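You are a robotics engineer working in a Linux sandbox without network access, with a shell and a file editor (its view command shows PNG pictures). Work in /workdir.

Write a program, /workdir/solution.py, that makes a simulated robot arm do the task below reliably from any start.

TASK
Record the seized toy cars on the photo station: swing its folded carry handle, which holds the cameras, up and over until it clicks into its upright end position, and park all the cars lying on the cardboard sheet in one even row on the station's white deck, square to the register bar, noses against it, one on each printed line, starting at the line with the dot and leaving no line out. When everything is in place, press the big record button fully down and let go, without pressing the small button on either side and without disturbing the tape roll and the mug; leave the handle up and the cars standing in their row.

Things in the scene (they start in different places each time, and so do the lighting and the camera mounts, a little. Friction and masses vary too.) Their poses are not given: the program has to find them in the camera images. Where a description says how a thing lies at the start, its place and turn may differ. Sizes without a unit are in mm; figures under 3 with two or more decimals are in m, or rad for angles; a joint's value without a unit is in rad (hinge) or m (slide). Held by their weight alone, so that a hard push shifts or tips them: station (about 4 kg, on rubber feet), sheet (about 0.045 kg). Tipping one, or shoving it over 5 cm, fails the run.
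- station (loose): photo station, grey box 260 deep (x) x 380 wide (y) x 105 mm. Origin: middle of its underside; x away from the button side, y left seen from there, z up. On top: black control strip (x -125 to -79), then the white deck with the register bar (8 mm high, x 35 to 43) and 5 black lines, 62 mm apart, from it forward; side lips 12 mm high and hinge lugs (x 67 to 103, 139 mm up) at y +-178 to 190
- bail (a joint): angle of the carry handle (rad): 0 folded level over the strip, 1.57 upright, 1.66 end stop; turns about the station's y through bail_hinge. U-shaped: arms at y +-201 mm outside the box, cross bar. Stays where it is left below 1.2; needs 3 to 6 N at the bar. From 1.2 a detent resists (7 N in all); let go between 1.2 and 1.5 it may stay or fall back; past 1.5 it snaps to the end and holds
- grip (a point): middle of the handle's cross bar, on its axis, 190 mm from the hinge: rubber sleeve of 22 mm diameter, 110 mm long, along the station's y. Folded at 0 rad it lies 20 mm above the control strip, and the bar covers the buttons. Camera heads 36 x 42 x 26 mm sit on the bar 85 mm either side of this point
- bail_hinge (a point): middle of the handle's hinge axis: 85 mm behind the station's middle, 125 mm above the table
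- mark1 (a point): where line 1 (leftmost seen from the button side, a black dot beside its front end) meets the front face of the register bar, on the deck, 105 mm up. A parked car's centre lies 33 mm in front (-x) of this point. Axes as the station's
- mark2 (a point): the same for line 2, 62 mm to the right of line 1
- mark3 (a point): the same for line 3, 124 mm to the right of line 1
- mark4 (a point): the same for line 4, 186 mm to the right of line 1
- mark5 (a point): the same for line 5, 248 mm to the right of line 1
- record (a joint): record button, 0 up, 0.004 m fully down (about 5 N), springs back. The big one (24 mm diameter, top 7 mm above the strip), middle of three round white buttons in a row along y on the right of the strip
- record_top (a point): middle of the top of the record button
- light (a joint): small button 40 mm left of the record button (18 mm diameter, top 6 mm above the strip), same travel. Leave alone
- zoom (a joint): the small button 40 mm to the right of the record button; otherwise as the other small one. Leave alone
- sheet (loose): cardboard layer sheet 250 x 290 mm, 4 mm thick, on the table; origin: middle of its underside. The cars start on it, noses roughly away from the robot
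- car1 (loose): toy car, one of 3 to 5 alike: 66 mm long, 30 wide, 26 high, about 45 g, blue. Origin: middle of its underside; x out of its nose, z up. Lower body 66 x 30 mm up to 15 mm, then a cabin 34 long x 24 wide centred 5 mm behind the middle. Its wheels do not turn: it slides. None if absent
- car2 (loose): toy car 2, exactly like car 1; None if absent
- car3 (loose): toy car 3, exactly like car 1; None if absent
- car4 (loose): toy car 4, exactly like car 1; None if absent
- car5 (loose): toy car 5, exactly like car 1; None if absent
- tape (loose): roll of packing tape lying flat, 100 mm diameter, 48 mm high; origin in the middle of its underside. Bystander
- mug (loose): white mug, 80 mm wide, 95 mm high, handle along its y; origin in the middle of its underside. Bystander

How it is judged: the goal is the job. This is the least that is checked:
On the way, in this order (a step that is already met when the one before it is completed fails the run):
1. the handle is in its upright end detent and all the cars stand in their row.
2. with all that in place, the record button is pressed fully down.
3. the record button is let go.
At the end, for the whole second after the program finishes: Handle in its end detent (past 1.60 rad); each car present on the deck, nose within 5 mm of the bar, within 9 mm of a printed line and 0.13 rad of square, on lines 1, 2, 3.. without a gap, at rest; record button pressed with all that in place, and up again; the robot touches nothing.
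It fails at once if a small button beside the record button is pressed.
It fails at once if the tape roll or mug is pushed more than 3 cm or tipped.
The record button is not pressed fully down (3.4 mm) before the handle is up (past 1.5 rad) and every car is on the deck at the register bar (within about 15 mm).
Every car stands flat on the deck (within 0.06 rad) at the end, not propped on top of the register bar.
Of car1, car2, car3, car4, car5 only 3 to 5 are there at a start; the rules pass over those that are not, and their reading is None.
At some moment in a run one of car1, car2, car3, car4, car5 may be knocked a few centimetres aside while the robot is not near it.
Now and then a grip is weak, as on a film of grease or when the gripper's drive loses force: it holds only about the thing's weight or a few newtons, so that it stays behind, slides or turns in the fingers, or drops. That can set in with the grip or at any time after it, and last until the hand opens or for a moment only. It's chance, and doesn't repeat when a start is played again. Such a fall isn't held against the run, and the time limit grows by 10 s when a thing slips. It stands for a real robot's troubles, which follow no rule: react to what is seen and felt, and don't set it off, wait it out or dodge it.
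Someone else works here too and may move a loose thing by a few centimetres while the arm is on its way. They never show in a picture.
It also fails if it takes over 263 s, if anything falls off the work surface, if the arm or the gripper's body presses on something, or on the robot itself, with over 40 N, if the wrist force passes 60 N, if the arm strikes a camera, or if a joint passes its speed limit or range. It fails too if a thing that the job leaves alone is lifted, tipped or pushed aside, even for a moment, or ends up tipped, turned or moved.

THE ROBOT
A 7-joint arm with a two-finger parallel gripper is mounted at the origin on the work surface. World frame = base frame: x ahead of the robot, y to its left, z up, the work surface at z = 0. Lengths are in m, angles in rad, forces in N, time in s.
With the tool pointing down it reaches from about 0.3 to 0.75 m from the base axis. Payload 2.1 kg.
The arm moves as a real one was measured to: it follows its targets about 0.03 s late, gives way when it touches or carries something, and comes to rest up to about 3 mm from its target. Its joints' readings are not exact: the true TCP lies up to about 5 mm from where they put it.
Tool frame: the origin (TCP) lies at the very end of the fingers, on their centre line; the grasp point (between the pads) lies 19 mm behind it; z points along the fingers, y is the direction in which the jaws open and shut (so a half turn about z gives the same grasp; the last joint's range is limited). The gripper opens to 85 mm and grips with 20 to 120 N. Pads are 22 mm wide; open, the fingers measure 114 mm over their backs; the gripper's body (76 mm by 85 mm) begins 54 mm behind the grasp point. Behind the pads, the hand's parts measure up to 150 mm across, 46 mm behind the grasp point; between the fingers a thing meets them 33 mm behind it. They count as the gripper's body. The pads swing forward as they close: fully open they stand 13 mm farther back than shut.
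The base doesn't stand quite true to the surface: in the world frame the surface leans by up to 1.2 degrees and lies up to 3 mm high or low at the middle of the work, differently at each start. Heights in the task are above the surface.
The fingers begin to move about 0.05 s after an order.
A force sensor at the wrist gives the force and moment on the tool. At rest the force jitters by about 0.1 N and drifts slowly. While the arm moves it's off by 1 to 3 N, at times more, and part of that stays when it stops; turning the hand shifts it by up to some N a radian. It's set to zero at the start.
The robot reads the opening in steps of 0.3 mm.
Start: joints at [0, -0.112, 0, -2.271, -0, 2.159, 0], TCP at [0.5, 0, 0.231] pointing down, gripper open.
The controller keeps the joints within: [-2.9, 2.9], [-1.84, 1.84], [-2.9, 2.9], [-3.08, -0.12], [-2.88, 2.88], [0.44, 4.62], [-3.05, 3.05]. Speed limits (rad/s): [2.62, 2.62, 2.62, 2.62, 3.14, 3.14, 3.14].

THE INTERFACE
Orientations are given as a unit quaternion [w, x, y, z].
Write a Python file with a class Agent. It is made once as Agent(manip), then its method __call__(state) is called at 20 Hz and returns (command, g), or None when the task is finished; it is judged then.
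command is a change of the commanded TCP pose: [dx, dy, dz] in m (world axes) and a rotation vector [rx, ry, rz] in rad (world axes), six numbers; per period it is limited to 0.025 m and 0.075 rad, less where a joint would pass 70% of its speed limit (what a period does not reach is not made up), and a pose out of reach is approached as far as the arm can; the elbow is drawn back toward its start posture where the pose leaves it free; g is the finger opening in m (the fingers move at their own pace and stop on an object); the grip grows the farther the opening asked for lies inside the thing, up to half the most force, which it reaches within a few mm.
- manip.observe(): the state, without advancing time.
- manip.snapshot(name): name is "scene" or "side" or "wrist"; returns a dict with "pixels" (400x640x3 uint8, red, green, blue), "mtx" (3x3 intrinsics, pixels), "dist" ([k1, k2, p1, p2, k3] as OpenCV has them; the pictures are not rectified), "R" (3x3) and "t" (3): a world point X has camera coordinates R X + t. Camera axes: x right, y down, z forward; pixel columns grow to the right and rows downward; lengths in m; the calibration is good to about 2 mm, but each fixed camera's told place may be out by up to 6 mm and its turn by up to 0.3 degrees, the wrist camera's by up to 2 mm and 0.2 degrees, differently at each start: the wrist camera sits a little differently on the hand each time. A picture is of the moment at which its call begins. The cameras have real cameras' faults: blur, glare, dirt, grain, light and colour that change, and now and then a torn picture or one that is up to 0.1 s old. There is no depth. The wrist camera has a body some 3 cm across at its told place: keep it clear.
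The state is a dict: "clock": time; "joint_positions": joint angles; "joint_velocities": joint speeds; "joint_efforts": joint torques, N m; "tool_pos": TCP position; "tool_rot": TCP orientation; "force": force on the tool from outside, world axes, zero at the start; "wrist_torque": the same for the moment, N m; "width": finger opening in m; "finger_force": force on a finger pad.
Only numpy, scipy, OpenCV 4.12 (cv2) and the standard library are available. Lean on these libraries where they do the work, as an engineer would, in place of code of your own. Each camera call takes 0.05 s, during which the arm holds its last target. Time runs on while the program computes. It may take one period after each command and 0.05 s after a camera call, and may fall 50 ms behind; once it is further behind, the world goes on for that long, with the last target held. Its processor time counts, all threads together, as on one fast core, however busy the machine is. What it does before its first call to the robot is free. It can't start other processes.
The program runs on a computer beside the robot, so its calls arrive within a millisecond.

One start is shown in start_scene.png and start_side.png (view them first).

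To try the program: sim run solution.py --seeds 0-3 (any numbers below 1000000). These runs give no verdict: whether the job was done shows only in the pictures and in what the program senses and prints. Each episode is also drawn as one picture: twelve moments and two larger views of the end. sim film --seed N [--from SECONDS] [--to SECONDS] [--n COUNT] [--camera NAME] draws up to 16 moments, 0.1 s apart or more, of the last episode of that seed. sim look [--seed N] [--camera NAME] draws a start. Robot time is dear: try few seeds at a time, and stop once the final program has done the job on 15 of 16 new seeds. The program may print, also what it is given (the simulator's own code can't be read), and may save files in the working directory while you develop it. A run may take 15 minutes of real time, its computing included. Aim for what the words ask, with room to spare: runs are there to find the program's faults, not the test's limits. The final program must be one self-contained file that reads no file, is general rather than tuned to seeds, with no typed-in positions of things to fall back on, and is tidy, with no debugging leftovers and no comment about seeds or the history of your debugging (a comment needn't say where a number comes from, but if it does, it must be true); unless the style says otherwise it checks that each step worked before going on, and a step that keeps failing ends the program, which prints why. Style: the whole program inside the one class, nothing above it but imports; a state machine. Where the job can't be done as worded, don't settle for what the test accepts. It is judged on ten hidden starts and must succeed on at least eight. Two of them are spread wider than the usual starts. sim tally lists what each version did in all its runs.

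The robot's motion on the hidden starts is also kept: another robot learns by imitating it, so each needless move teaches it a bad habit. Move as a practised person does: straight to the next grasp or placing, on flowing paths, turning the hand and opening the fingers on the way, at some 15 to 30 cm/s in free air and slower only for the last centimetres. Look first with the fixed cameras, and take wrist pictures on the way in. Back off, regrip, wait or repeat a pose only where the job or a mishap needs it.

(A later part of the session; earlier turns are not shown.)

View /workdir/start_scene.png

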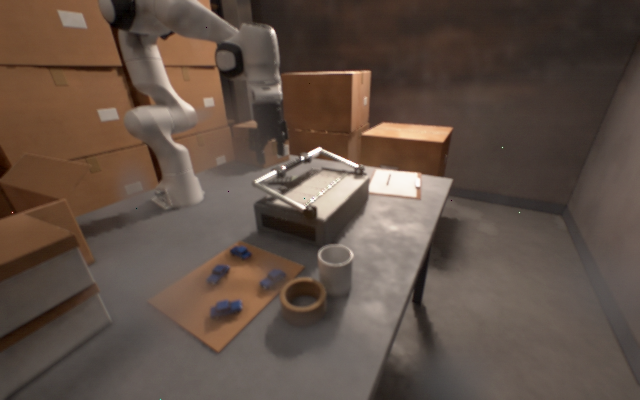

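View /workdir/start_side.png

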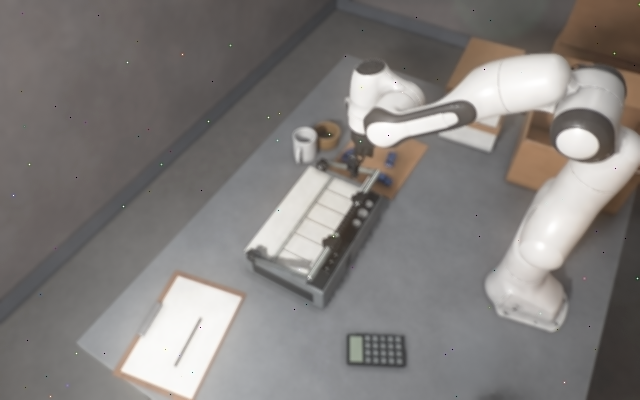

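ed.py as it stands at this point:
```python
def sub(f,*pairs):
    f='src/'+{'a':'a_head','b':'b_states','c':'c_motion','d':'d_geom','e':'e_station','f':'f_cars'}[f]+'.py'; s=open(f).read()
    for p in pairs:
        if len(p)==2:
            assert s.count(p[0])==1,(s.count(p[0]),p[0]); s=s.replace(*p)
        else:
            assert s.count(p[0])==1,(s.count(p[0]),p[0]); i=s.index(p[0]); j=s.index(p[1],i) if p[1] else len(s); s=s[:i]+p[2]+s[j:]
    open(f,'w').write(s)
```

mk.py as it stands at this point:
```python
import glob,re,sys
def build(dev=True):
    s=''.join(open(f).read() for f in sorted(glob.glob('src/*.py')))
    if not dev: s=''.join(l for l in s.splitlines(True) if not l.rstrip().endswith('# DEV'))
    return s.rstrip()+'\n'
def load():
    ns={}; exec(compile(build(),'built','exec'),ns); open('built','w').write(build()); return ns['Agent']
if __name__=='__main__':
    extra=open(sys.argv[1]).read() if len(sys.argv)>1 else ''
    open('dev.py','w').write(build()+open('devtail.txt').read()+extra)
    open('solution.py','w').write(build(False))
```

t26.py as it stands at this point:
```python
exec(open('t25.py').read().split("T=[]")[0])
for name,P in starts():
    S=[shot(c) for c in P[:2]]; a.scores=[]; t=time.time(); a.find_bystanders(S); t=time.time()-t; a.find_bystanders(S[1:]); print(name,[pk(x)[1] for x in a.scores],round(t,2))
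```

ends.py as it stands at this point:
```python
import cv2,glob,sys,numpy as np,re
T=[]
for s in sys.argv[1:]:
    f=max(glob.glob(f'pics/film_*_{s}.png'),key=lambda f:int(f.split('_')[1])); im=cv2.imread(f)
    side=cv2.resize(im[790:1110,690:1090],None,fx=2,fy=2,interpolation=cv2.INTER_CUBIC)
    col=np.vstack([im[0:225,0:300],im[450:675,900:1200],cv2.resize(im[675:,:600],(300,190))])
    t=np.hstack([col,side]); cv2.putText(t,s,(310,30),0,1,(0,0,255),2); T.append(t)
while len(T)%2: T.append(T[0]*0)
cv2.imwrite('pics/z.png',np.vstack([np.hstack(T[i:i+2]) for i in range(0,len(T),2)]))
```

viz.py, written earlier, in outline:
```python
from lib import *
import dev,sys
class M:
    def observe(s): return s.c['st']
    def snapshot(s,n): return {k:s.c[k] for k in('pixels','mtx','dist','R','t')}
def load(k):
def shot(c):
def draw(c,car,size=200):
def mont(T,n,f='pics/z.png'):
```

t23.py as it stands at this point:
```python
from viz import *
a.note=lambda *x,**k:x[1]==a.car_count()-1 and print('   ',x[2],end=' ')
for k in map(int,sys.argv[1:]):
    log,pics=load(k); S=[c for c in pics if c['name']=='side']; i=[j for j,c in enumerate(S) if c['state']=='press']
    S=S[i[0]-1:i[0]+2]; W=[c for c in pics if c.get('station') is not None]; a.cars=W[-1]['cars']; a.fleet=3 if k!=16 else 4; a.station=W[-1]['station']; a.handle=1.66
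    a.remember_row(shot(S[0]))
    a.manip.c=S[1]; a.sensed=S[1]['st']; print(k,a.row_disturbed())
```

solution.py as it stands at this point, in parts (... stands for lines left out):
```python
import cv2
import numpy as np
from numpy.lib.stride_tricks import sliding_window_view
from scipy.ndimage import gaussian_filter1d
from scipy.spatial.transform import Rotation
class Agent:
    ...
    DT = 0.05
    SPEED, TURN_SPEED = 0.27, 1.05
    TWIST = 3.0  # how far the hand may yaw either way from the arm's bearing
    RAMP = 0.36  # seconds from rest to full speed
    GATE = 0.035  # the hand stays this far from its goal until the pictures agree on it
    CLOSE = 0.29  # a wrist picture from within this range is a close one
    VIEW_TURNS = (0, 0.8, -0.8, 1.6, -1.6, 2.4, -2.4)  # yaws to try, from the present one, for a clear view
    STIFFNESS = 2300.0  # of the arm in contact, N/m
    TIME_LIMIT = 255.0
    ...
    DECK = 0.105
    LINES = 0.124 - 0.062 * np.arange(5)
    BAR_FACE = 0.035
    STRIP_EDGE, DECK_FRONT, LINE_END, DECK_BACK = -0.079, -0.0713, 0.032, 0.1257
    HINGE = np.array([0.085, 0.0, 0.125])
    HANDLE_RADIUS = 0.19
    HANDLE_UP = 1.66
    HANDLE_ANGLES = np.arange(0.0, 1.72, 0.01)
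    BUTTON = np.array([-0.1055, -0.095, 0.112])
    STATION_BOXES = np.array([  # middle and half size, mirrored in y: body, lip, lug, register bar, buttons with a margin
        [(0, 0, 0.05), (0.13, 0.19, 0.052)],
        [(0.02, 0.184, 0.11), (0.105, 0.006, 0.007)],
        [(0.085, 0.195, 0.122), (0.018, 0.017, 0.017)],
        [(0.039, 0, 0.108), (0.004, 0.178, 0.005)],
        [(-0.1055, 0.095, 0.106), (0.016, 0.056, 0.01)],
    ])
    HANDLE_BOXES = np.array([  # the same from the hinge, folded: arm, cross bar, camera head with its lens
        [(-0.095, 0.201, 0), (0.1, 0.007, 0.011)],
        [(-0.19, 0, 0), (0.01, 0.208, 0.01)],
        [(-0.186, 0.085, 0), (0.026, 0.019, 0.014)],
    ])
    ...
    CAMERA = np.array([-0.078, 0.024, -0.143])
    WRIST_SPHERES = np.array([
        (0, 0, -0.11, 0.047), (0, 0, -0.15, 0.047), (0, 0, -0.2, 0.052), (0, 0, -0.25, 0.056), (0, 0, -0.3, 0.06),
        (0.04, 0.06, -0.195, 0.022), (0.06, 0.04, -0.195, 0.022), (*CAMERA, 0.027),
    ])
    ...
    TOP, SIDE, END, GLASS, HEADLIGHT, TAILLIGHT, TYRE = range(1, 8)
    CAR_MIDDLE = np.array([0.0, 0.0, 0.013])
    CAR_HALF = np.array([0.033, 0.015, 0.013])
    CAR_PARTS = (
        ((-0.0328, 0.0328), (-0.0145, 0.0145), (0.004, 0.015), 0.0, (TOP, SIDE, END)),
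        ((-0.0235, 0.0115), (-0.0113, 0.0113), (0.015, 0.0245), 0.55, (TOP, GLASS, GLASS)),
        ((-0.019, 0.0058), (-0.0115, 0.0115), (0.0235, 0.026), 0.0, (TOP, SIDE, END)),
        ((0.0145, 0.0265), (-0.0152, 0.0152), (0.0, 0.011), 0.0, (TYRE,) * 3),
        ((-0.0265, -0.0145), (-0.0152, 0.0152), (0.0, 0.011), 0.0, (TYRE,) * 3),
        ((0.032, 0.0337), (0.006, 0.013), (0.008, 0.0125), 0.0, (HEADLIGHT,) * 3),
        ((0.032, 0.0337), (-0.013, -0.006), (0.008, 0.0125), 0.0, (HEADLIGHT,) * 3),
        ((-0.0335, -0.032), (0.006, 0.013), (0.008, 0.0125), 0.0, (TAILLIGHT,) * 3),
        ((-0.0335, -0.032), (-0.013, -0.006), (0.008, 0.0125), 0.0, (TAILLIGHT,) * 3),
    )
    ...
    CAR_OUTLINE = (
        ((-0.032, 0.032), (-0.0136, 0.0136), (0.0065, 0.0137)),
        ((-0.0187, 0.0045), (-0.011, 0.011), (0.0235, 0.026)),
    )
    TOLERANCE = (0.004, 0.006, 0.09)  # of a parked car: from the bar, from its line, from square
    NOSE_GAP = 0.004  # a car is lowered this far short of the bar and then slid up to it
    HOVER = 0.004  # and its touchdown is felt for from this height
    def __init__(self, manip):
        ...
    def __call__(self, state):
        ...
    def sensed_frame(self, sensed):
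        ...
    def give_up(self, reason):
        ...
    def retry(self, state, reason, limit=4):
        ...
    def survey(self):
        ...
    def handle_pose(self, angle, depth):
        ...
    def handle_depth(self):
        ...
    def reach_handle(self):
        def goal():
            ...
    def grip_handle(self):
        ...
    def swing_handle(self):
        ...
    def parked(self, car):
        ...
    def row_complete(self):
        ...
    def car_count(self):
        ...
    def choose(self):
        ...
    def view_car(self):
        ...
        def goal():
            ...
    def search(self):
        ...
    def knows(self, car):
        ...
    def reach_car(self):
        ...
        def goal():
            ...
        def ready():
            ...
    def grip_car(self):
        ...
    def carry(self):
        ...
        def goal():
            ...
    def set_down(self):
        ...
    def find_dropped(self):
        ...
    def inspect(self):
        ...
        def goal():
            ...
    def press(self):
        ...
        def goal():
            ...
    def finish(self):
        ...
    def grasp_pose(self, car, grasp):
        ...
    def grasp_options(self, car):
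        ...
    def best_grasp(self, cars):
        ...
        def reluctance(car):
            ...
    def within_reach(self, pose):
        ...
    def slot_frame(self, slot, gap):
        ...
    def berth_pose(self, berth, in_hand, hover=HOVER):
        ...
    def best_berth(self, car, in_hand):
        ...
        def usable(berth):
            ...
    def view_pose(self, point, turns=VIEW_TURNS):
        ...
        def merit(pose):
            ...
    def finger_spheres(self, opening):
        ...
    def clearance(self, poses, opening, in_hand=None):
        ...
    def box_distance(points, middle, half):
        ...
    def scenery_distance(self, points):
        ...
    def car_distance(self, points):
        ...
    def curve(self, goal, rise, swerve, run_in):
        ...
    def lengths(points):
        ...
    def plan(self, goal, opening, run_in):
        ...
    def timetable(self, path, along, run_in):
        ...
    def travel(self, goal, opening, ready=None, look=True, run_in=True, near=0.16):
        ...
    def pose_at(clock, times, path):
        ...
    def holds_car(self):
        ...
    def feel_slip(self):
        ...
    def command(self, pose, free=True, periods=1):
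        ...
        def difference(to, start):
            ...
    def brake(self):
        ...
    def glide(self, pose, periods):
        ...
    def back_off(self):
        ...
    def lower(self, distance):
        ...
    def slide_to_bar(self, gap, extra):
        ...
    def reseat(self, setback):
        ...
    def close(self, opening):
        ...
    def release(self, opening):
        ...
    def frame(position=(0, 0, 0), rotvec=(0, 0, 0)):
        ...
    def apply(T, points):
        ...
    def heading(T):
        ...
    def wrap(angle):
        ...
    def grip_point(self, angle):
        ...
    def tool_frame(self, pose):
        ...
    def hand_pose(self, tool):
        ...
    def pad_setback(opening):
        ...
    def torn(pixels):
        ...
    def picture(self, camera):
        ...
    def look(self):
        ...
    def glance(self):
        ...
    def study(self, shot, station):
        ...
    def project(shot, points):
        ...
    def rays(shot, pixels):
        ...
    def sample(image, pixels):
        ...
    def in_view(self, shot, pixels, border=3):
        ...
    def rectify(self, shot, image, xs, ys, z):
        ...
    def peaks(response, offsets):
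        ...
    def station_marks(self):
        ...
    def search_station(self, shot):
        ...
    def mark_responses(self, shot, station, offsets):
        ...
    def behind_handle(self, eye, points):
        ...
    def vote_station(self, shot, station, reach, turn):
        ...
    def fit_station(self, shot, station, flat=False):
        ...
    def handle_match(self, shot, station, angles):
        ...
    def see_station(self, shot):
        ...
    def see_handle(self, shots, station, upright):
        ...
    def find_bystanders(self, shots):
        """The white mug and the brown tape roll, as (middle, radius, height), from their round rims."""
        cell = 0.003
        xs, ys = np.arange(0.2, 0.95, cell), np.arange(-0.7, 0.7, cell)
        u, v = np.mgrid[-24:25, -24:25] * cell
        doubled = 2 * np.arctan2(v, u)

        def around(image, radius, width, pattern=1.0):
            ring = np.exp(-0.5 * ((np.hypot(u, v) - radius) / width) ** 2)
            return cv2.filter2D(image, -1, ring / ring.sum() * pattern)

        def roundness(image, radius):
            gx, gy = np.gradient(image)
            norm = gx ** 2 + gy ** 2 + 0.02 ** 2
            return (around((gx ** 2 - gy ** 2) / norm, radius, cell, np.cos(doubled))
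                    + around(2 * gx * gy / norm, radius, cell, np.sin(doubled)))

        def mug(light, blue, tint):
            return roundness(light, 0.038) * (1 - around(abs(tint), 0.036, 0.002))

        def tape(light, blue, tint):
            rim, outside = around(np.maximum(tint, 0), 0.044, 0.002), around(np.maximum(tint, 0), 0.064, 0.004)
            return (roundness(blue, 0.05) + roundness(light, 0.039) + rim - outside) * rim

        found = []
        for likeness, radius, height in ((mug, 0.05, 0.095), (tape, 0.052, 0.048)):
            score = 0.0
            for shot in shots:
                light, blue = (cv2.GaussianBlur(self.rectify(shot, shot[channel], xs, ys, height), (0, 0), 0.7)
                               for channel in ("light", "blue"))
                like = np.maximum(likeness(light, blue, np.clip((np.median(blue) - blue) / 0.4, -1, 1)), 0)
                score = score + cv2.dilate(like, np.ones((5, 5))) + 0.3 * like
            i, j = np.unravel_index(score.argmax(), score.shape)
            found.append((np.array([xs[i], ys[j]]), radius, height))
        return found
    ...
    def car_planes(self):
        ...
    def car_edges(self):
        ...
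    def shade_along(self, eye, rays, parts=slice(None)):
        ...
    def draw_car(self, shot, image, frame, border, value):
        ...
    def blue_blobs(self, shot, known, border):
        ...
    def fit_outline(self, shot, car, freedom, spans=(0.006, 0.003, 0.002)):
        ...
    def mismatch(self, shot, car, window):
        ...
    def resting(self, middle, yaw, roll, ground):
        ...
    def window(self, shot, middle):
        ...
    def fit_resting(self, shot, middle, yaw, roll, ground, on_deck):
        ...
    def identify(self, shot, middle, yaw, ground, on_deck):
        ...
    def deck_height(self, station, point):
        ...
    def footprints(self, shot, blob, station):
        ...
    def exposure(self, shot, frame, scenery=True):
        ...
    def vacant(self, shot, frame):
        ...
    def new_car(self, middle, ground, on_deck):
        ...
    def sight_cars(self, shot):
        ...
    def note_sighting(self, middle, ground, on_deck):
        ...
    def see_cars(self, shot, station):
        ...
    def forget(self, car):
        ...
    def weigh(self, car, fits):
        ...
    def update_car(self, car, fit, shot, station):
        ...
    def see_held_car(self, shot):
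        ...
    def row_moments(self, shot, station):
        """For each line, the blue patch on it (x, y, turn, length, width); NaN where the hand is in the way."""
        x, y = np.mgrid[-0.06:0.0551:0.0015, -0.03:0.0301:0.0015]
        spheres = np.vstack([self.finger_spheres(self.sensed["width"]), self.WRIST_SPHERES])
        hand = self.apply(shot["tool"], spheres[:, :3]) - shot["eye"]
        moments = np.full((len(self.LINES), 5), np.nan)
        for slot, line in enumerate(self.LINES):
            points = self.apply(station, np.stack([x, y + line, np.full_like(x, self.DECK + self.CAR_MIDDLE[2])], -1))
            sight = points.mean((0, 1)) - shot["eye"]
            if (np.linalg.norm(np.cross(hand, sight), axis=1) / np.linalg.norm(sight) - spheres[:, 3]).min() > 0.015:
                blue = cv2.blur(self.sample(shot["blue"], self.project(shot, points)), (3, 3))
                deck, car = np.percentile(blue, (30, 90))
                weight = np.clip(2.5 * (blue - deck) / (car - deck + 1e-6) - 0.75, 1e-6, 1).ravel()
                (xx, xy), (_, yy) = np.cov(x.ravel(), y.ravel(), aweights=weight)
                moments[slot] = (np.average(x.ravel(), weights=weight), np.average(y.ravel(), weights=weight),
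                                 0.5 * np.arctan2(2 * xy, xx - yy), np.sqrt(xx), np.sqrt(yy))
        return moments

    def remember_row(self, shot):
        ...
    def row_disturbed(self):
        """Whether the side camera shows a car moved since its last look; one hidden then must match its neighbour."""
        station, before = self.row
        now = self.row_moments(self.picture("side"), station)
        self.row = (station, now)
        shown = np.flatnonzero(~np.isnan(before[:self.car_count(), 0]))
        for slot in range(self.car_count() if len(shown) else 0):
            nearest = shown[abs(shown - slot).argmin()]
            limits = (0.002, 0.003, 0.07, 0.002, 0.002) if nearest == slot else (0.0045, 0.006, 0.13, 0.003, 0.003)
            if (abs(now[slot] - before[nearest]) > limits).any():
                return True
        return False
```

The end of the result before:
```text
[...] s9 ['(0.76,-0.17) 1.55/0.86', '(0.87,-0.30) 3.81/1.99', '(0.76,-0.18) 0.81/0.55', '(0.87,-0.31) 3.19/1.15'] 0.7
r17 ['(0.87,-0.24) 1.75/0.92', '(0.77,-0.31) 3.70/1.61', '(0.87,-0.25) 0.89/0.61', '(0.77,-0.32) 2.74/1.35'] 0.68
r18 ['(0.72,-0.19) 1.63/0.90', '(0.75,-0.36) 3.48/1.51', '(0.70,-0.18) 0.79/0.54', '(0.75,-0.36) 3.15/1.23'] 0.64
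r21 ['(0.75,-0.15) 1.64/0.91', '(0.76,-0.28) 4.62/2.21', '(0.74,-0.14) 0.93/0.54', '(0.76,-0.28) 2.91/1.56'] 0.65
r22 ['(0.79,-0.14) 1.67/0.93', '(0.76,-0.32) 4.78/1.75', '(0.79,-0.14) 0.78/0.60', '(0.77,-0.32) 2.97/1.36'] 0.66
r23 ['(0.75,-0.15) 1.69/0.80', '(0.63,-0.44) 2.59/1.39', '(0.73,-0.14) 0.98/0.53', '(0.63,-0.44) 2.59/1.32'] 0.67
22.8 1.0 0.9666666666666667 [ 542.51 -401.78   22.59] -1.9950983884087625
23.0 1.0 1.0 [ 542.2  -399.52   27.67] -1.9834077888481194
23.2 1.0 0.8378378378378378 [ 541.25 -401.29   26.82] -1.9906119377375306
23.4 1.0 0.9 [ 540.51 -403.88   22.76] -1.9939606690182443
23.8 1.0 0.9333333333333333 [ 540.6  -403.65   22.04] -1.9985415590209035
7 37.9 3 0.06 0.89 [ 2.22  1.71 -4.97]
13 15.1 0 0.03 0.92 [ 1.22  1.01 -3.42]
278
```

```bash
cd /workdir && python3 - <<'E'
from ed import sub
sub('e',("        cell = 0.003\n","        cell = 0.004\n"),("np.mgrid[-24:25, -24:25]","np.mgrid[-18:19, -18:19]"),
("ring / ring.sum() * pattern)","np.float32(ring / ring.sum() * pattern))"),("radius, cell, np.cos","radius, 0.003, np.cos"),("radius, cell, np.sin","radius, 0.003, np.sin"),
('''(cv2.GaussianBlur(self.rectify(shot, shot[channel], xs, ys, height), (0, 0), 0.7)''','''(cv2.GaussianBlur(self.rectify(shot, shot[channel], xs, ys, height), (0, 0), 0.6)'''),("np.ones((5, 5))) + 0.3 * like","np.ones((3, 3))) + 0.3 * like"))
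E
python3 mk.py; sed -i 's/cell=.003/cell=.004/' t25.py; OPENBLAS_NUM_THREADS=1 python3 t26.py; sim run solution.py --seeds 110-111 | grep -v drawn; python3 ends.py 110 111
```

View /workdir/pics/z.png

```text
s0 ['(0.74,-0.15) 1.72/0.78', '(0.76,-0.32) 4.14/1.52', '(0.73,-0.14) 0.85/0.63', '(0.76,-0.33) 3.18/1.02'] 0.38
s1 ['(0.74,-0.23) 1.23/0.91', '(0.80,-0.40) 4.14/1.93', '(0.74,-0.23) 0.72/0.52', '(0.80,-0.40) 3.01/1.44'] 0.31
s2 ['(0.72,-0.18) 1.70/0.85', '(0.76,-0.31) 3.71/1.67', '(0.72,-0.18) 0.82/0.56', '(0.76,-0.31) 3.10/1.14'] 0.33
s3 ['(0.76,-0.21) 1.68/0.79', '(0.74,-0.32) 3.59/1.67', '(0.75,-0.21) 0.84/0.57', '(0.74,-0.32) 3.11/1.39'] 0.29
s4 ['(0.78,-0.22) 1.46/0.82', '(0.78,-0.35) 3.37/1.52', '(0.77,-0.21) 0.75/0.50', '(0.78,-0.36) 2.72/1.52'] 0.31
s5 ['(0.76,-0.20) 1.82/0.81', '(0.74,-0.32) 2.46/1.53', '(0.76,-0.20) 0.99/0.54', '(0.74,-0.32) 2.30/1.53'] 0.32
s6 ['(0.83,-0.22) 1.85/0.92', '(0.87,-0.40) 3.57/1.48', '(0.82,-0.21) 0.90/0.58', '(0.87,-0.40) 1.75/1.48'] 0.33
s7 ['(0.76,-0.20) 1.71/0.84', '(0.72,-0.34) 3.24/1.62', '(0.76,-0.20) 0.89/0.65', '(0.72,-0.34) 3.19/1.19'] 0.36
s8 ['(0.72,-0.16) 1.65/0.88', '(0.72,-0.33) 3.02/1.37', '(0.72,-0.15) 0.99/0.52', '(0.73,-0.33) 2.67/1.37'] 0.3
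s9 ['(0.76,-0.17) 1.57/0.85', '(0.86,-0.30) 3.65/2.10', '(0.76,-0.18) 0.82/0.58', '(0.87,-0.31) 3.21/1.26'] 0.31
r17 ['(0.87,-0.24) 1.75/0.96', '(0.76,-0.31) 3.58/1.48', '(0.87,-0.25) 0.90/0.54', '(0.77,-0.32) 2.74/1.46'] 0.26
r18 ['(0.72,-0.19) 1.67/0.94', '(0.75,-0.36) 3.50/1.61', '(0.70,-0.18) 0.78/0.57', '(0.74,-0.36) 3.19/1.33'] 0.26
r21 ['(0.75,-0.15) 1.67/0.98', '(0.76,-0.28) 4.73/2.24', '(0.74,-0.14) 0.95/0.62', '(0.76,-0.28) 2.92/1.68'] 0.26
r22 ['(0.79,-0.14) 1.69/0.98', '(0.76,-0.32) 4.82/1.76', '(0.80,-0.14) 0.78/0.67', '(0.77,-0.32) 2.99/1.44'] 0.29
r23 ['(0.75,-0.16) 1.69/0.86', '(0.62,-0.44) 2.64/1.51', '(0.73,-0.14) 0.97/0.55', '(0.62,-0.44) 2.64/1.40'] 0.29
seed 110: ran (46.74 s, 0.19 s of it while the program computed)
  peaks (forces smoothed over 0.04 s; joint_speed as a share of its limit): {'wrist_N': 14.24, 'joint_speed': 0.57}
  printed:
    Done at 45.4 s: handle up, 5 cars in their row, record pressed.
seed 111: ran (43.62 s, 0.17 s of it while the program computed)
  peaks (forces smoothed over 0.04 s; joint_speed as a share of its limit): {'wrist_N': 14.2, 'joint_speed': 0.55}; upsets: ['car1 knocked at 12.0 s']
  printed:
    37.7 s: the row has been disturbed; trying again.
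    Done at 42.3 s: handle up, 4 cars in their row, record pressed.
2 run
```

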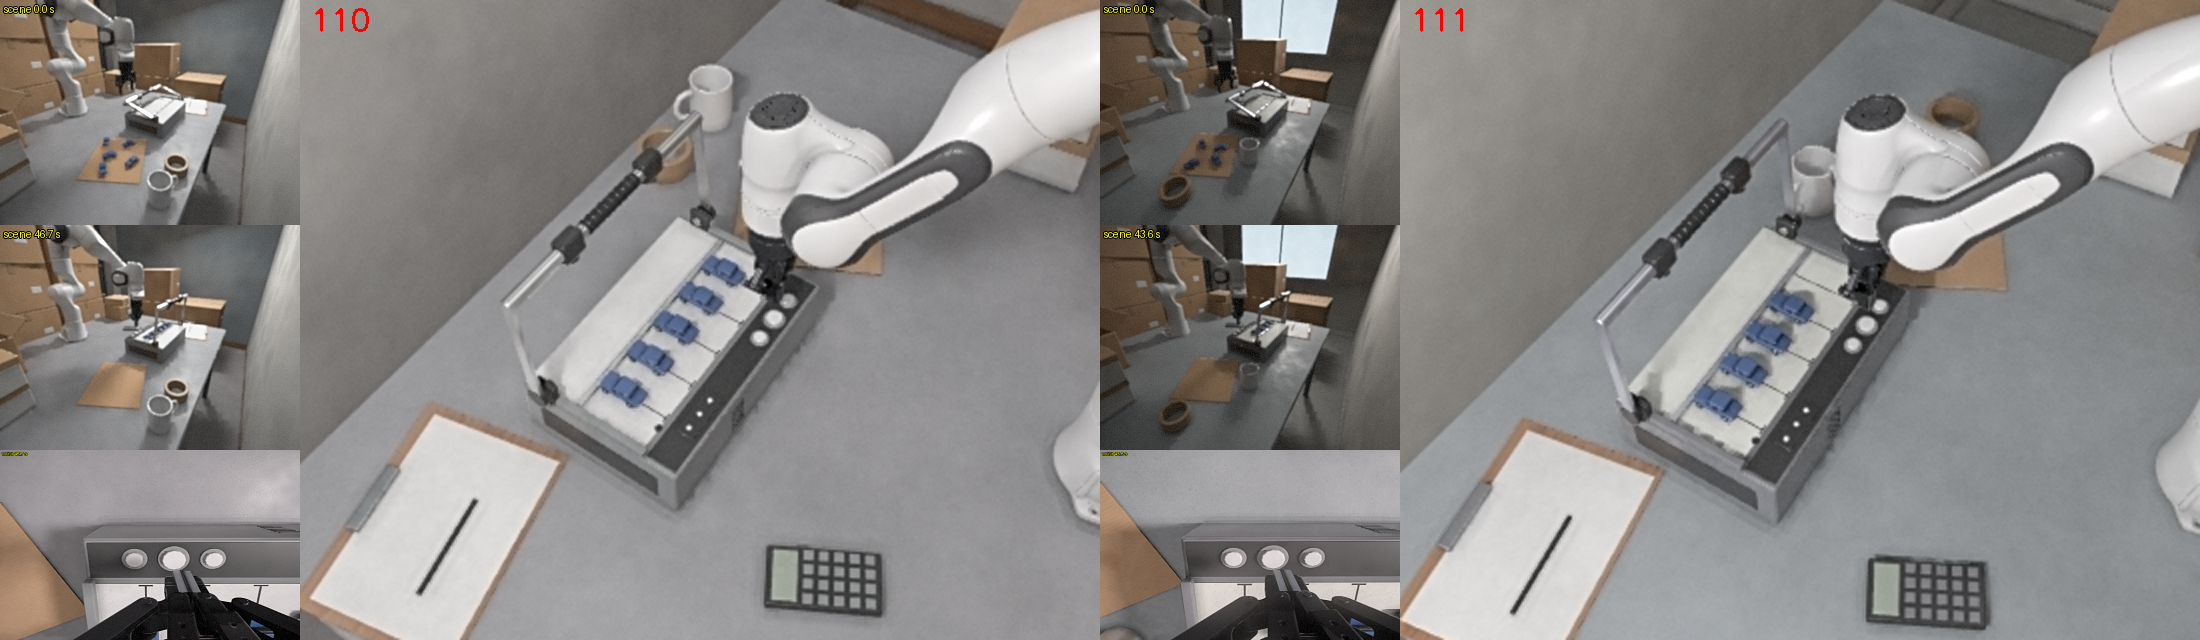

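```bash
cd /workdir && sim run dev.py --seeds 111 | grep -v drawn; sed -n '/-> inspect/,$p' runs/24.txt | grep -v -E 'slide|in hand|press \[|look' | cut -c1-120; python3 - <<'E'
from viz import *
log,pics=load(24); S=[c for c in pics if c['name']=='side'][2:]
mont([cv2.resize(c['pixels'][130:300,200:380],None,fx=2.5,fy=2.5,interpolation=cv2.INTER_CUBIC) for c in S],4)
E
```

View /workdir/pics/z.png

```text
seed 111: ran (43.13 s, 0.17 s of it while the program computed)
  peaks (forces smoothed over 0.04 s; joint_speed as a share of its limit): {'wrist_N': 14.12, 'joint_speed': 0.54}; upsets: ['car1 knocked at 12.0 s']
  printed:
    37.7 s: the row has been disturbed; trying again.
    Done at 41.7 s: handle up, 4 cars in their row, record pressed.
    run 24
1 run
1 34.58 -> inspect
1 34.58 plan (0 0) slack 17.650 len 0.204 rooms [-4.8 52.5] goal [ 0.593  0.159  0.244  0.    -0.001  0.037]
2 35.42 deck 3 -1.506 0.695 -0.014 range 0.231 share 0.789
2 36.02 deck 1 -2.286 0.160 0.036 range 0.340 share 1.000
2 36.02 deck 2 -1.558 0.615 0.022 range 0.309 share 1.000
2 36.02 deck 3 -1.563 1.114 -0.019 range 0.289 share 1.000
2 36.23 deck 0 -3.177 0.601 0.042 range 0.387 share 0.963
2 36.23 deck 1 -2.305 0.416 0.025 range 0.352 share 1.000
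2 36.23 deck 2 -1.637 1.116 0.001 range 0.324 share 1.000
2 36.23 deck 3 -1.554 1.018 -0.012 range 0.307 share 1.000
1 36.23 -> press
1 36.23 plan (0 0) slack 6.530 len 0.245 rooms [59.2 -2.5] goal [ 0.5    0.105  0.118 -0.005 -0.002  0.034]
1 37.67 row 0 (-0.000 0.400 1.400 -0.200 -0.200)
1 37.67 row 1 (-0.100 0.500 1.400 -0.000 -0.200)
1 37.67 row 2 (0.100 0.000 0.700 -0.000 -0.100)
1 37.67 row 3 (-1.500 -1.400 12.200 1.200 -0.400)
1 37.67 -> inspect
1 37.67 plan (0 0) slack 36.514 len 0.265 rooms [-2.5 52.5] goal [ 0.595  0.159  0.247 -0.001 -0.001  0.034]
2 38.83 deck 0 -1.043 0.653 0.035 range 0.396 share 0.929
2 38.83 deck 1 -1.187 0.426 0.015 range 0.365 share 0.929
2 39.02 deck 0 -1.515 0.653 0.028 range 0.351 share 0.964
2 39.02 deck 1 -1.645 0.480 0.006 range 0.320 share 0.963
2 39.02 deck 2 -1.147 0.790 -0.005 range 0.298 share 0.971
2 39.02 deck 3 -1.574 0.210 -0.020 range 0.289 share 1.000
1 39.02 -> press
1 39.02 plan (0 0) slack 4.235 len 0.219 rooms [55.4 -2.5] goal [ 0.501  0.104  0.118 -0.003  0.002  0.038]
2 39.48 deck 0 4.389 0.646 0.045 range 0.382 share 0.864
2 39.48 deck 1 4.957 0.690 0.018 range 0.350 share 0.864
1 40.42 row 0 (0.000 0.000 -0.000 0.000 -0.000)
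1 40.42 row 1 (-0.000 0.000 0.000 -0.000 -0.000)
1 40.42 row 2 (-0.000 -0.000 -0.100 -0.000 0.000)
1 40.42 row 3 (-0.000 -0.000 0.000 0.000 -0.000)
1 41.58 -> finish
1 41.73 row 0 (-0.000 -0.100 -0.100 0.000 0.100)
1 41.73 row 1 (0.100 -0.200 -0.700 -0.000 0.100)
1 41.73 row 2 (-0.000 0.000 -0.300 0.100 -0.000)
1 41.73 row 3 (0.100 0.000 -0.200 -0.000 0.000)
1 41.73 -> None
```

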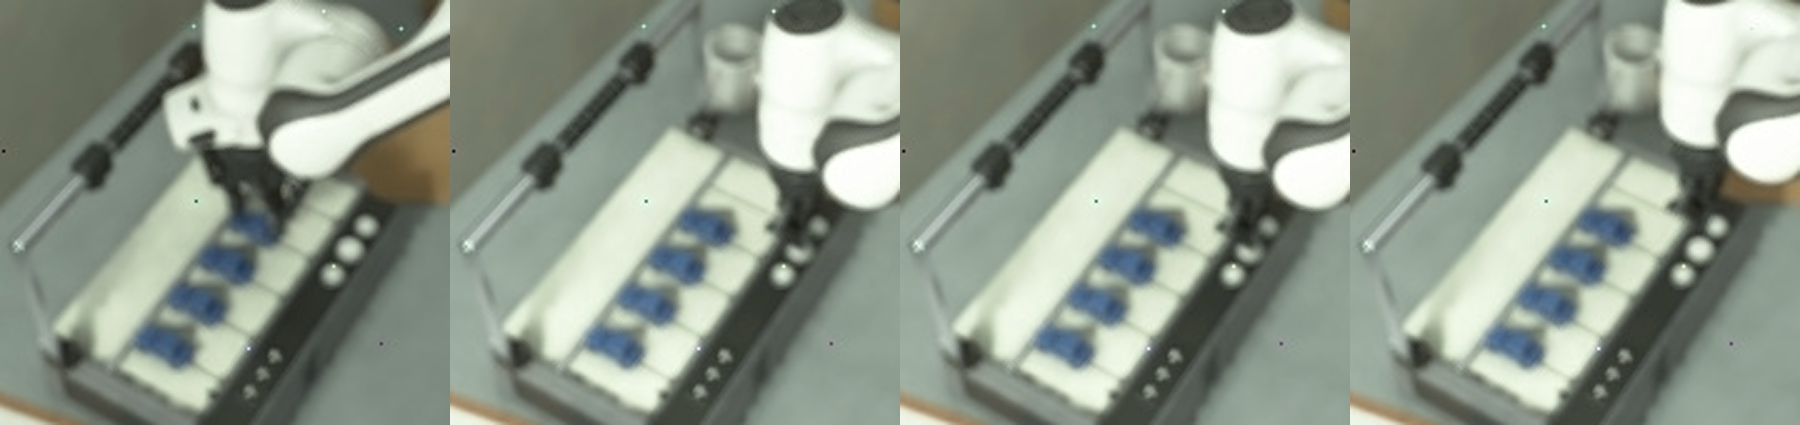

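```bash
cd /workdir && python3 - <<'E'
from ed import sub
sub('f',('''            sight = points.mean((0, 1)) - shot["eye"]
''','''                blue = cv2.blur(self.sample''','''            sights = self.apply(station, [(along, line, self.DECK + self.CAR_MIDDLE[2]) for along in (-0.02, 0.002, 0.024)]) - shot["eye"]
            sights /= np.linalg.norm(sights, axis=1, keepdims=True)
            if (np.linalg.norm(np.cross(hand, sights[:, None]), axis=2) - spheres[:, 3]).min() > 0.014:
'''),
("(0.0045, 0.006, 0.13, 0.003, 0.003)","(0.005, 0.007, 0.16, 0.003, 0.003)"))
sub('f',('''            points = self.apply(station, np.stack([x, y + line, np.full_like(x, self.DECK + self.CAR_MIDDLE[2])], -1))
            sights = self.apply(station, [(along, line, self.DECK + self.CAR_MIDDLE[2]) for along in (-0.02, 0.002, 0.024)]) - shot["eye"]
''','''            points = self.apply(station, np.stack([x, y + line, np.full_like(x, height)], -1))
            sights = self.apply(station, [(along, line, height) for along in (-0.02, 0.002, 0.024)]) - shot["eye"]
'''),("        moments = np.full((len(self.LINES), 5), np.nan)\n","        moments, height = np.full((len(self.LINES), 5), np.nan), self.DECK + self.CAR_MIDDLE[2]\n"))
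E
python3 mk.py; sed -i "s/a.note=.*/a.note=lambda *x,**k:print('   ',x[2][:3],end='')/; s/print(k,a.row_disturbed())/h=np.isnan(a.row[1][:a.car_count(),0])*1; print(k,a.row_disturbed(),h)/" t23.py; python3 t23.py 6 7 8 9 10 11 12 13 14 15 16 17 20 21 22 24;  sim run solution.py --seeds 112-115 | grep -v drawn; python3 ends.py 112 113 114 115
```

View /workdir/pics/z.png

```text
    [-0.1, -0.1, 1.2]    [0.3, 0.1, -0.1]    [0.3, -0.3, -0.9]    [0.5, 0.2, 2.3]    [nan, nan, nan]6 False [0 0 0 0 0]
    [-0.0, -0.1, 0.3]    [-0.1, 0.3, 0.4]    [0.0, 0.4, -0.1]    [0.3, 1.0, -1.7]    [nan, nan, nan]7 False [0 0 0 0 1]
    [0.1, 0.3, -0.1]    [0.2, 0.5, -0.0]    [1.0, 1.4, -1.9]8 False [0 0 1]
    [1.1, 0.6, -3.5]    [-0.3, 0.4, 1.8]    [0.3, 0.2, 2.4]    [0.3, 1.1, -0.1]9 False [0 0 0 1]
    [-0.0, 0.2, 1.0]    [0.3, 0.1, -1.9]    [0.5, 0.2, -2.0]    [2.5, 0.1, -4.3]10 False [0 0 0 1]
    [-0.2, 0.4, 1.8]    [0.1, 0.3, 0.5]    [0.9, 1.1, -3.7]11 False [0 0 1]
    [-0.1, 0.1, 0.6]    [0.1, 0.1, -1.3]    [0.1, -0.2, -0.8]    [1.3, 1.0, -4.2]12 False [0 0 0 1]
    [0.1, 0.6, -1.9]    [0.4, 0.6, -4.6]    [0.5, -0.1, -0.1]    [0.7, 5.1, -4.2]13 False [0 0 0 1]
    [-0.2, 0.0, -0.1]    [0.6, 0.2, 0.5]    [-0.4, 0.1, 3.3]    [1.1, 0.1, -2.0]    [nan, nan, nan]14 False [0 0 0 0 1]
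    [0.1, -0.0, -1.3]    [-0.1, 1.4, 1.4]    [-0.1, 1.5, -5.4]15 False [0 1 1]
    [0.2, -0.0, -0.8]    [0.2, 0.2, 0.4]    [0.2, 0.1, -0.6]    [0.4, -0.0, -0.3]16 False [0 0 0 0]
    [0.1, 0.0, 0.2]    [0.6, 0.7, -3.6]    [1.6, 1.8, -6.3]17 False [0 0 1]
    [0.2, -0.0, -0.1]    [-0.2, 0.2, -0.4]    [0.0, 0.1, 0.4]    [0.5, 0.4, -2.0]    [nan, nan, nan]20 False [0 0 0 0 1]
    [0.3, 0.6, 0.6]    [0.2, 0.1, -0.9]    [0.7, 0.1, -0.6]    [1.9, -0.0, 8.3]21 False [0 0 0 1]
    [-0.2, 0.4, 0.9]    [1.0, 0.1, -2.1]    [1.4, 0.5, 0.3]    [2.3, 0.6, 0.7]    [3.2, 0.8, 3.0]22 False [0 1 1 1 1]
    [-0.1, 0.4, 1.3]    [0.0, 0.4, 1.3]    [0.1, 0.1, 0.8]    [0.3, 0.7, -3.4]24 False [0 0 0 1]
seed 112: ran (36.39 s, 0.34 s of it while the program computed)
  peaks (forces smoothed over 0.04 s; joint_speed as a share of its limit): {'wrist_N': 14.9, 'joint_speed': 0.59}
  printed:
    Done at 35.0 s: handle up, 3 cars in their row, record pressed.
seed 113: ran (33.36 s, 0.31 s of it while the program computed)
  peaks (forces smoothed over 0.04 s; joint_speed as a share of its limit): {'wrist_N': 16.46, 'joint_speed': 0.61}
  printed:
    Done at 32.0 s: handle up, 3 cars in their row, record pressed.
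seed 114: ran (36.29 s, 0.34 s of it while the program computed)
  peaks (forces smoothed over 0.04 s; joint_speed as a share of its limit): {'wrist_N': 18.4, 'joint_speed': 0.56}; upsets: ['car1 knocked at 15.1 s']
  printed:
    6.1 s: the car is not as it was; trying again.
    19.6 s: the way with a car ended changed; trying again.
    Done at 34.9 s: handle up, 3 cars in their row, record pressed.
seed 115: ran (32.2 s, 0.5 s of it while the program computed)
  peaks (forces smoothed over 0.04 s; joint_speed as a share of its limit): {'wrist_N': 15.76, 'joint_speed': 0.63}
  printed:
    Done at 30.9 s: handle up, 3 cars in their row, record pressed.
4 run
```

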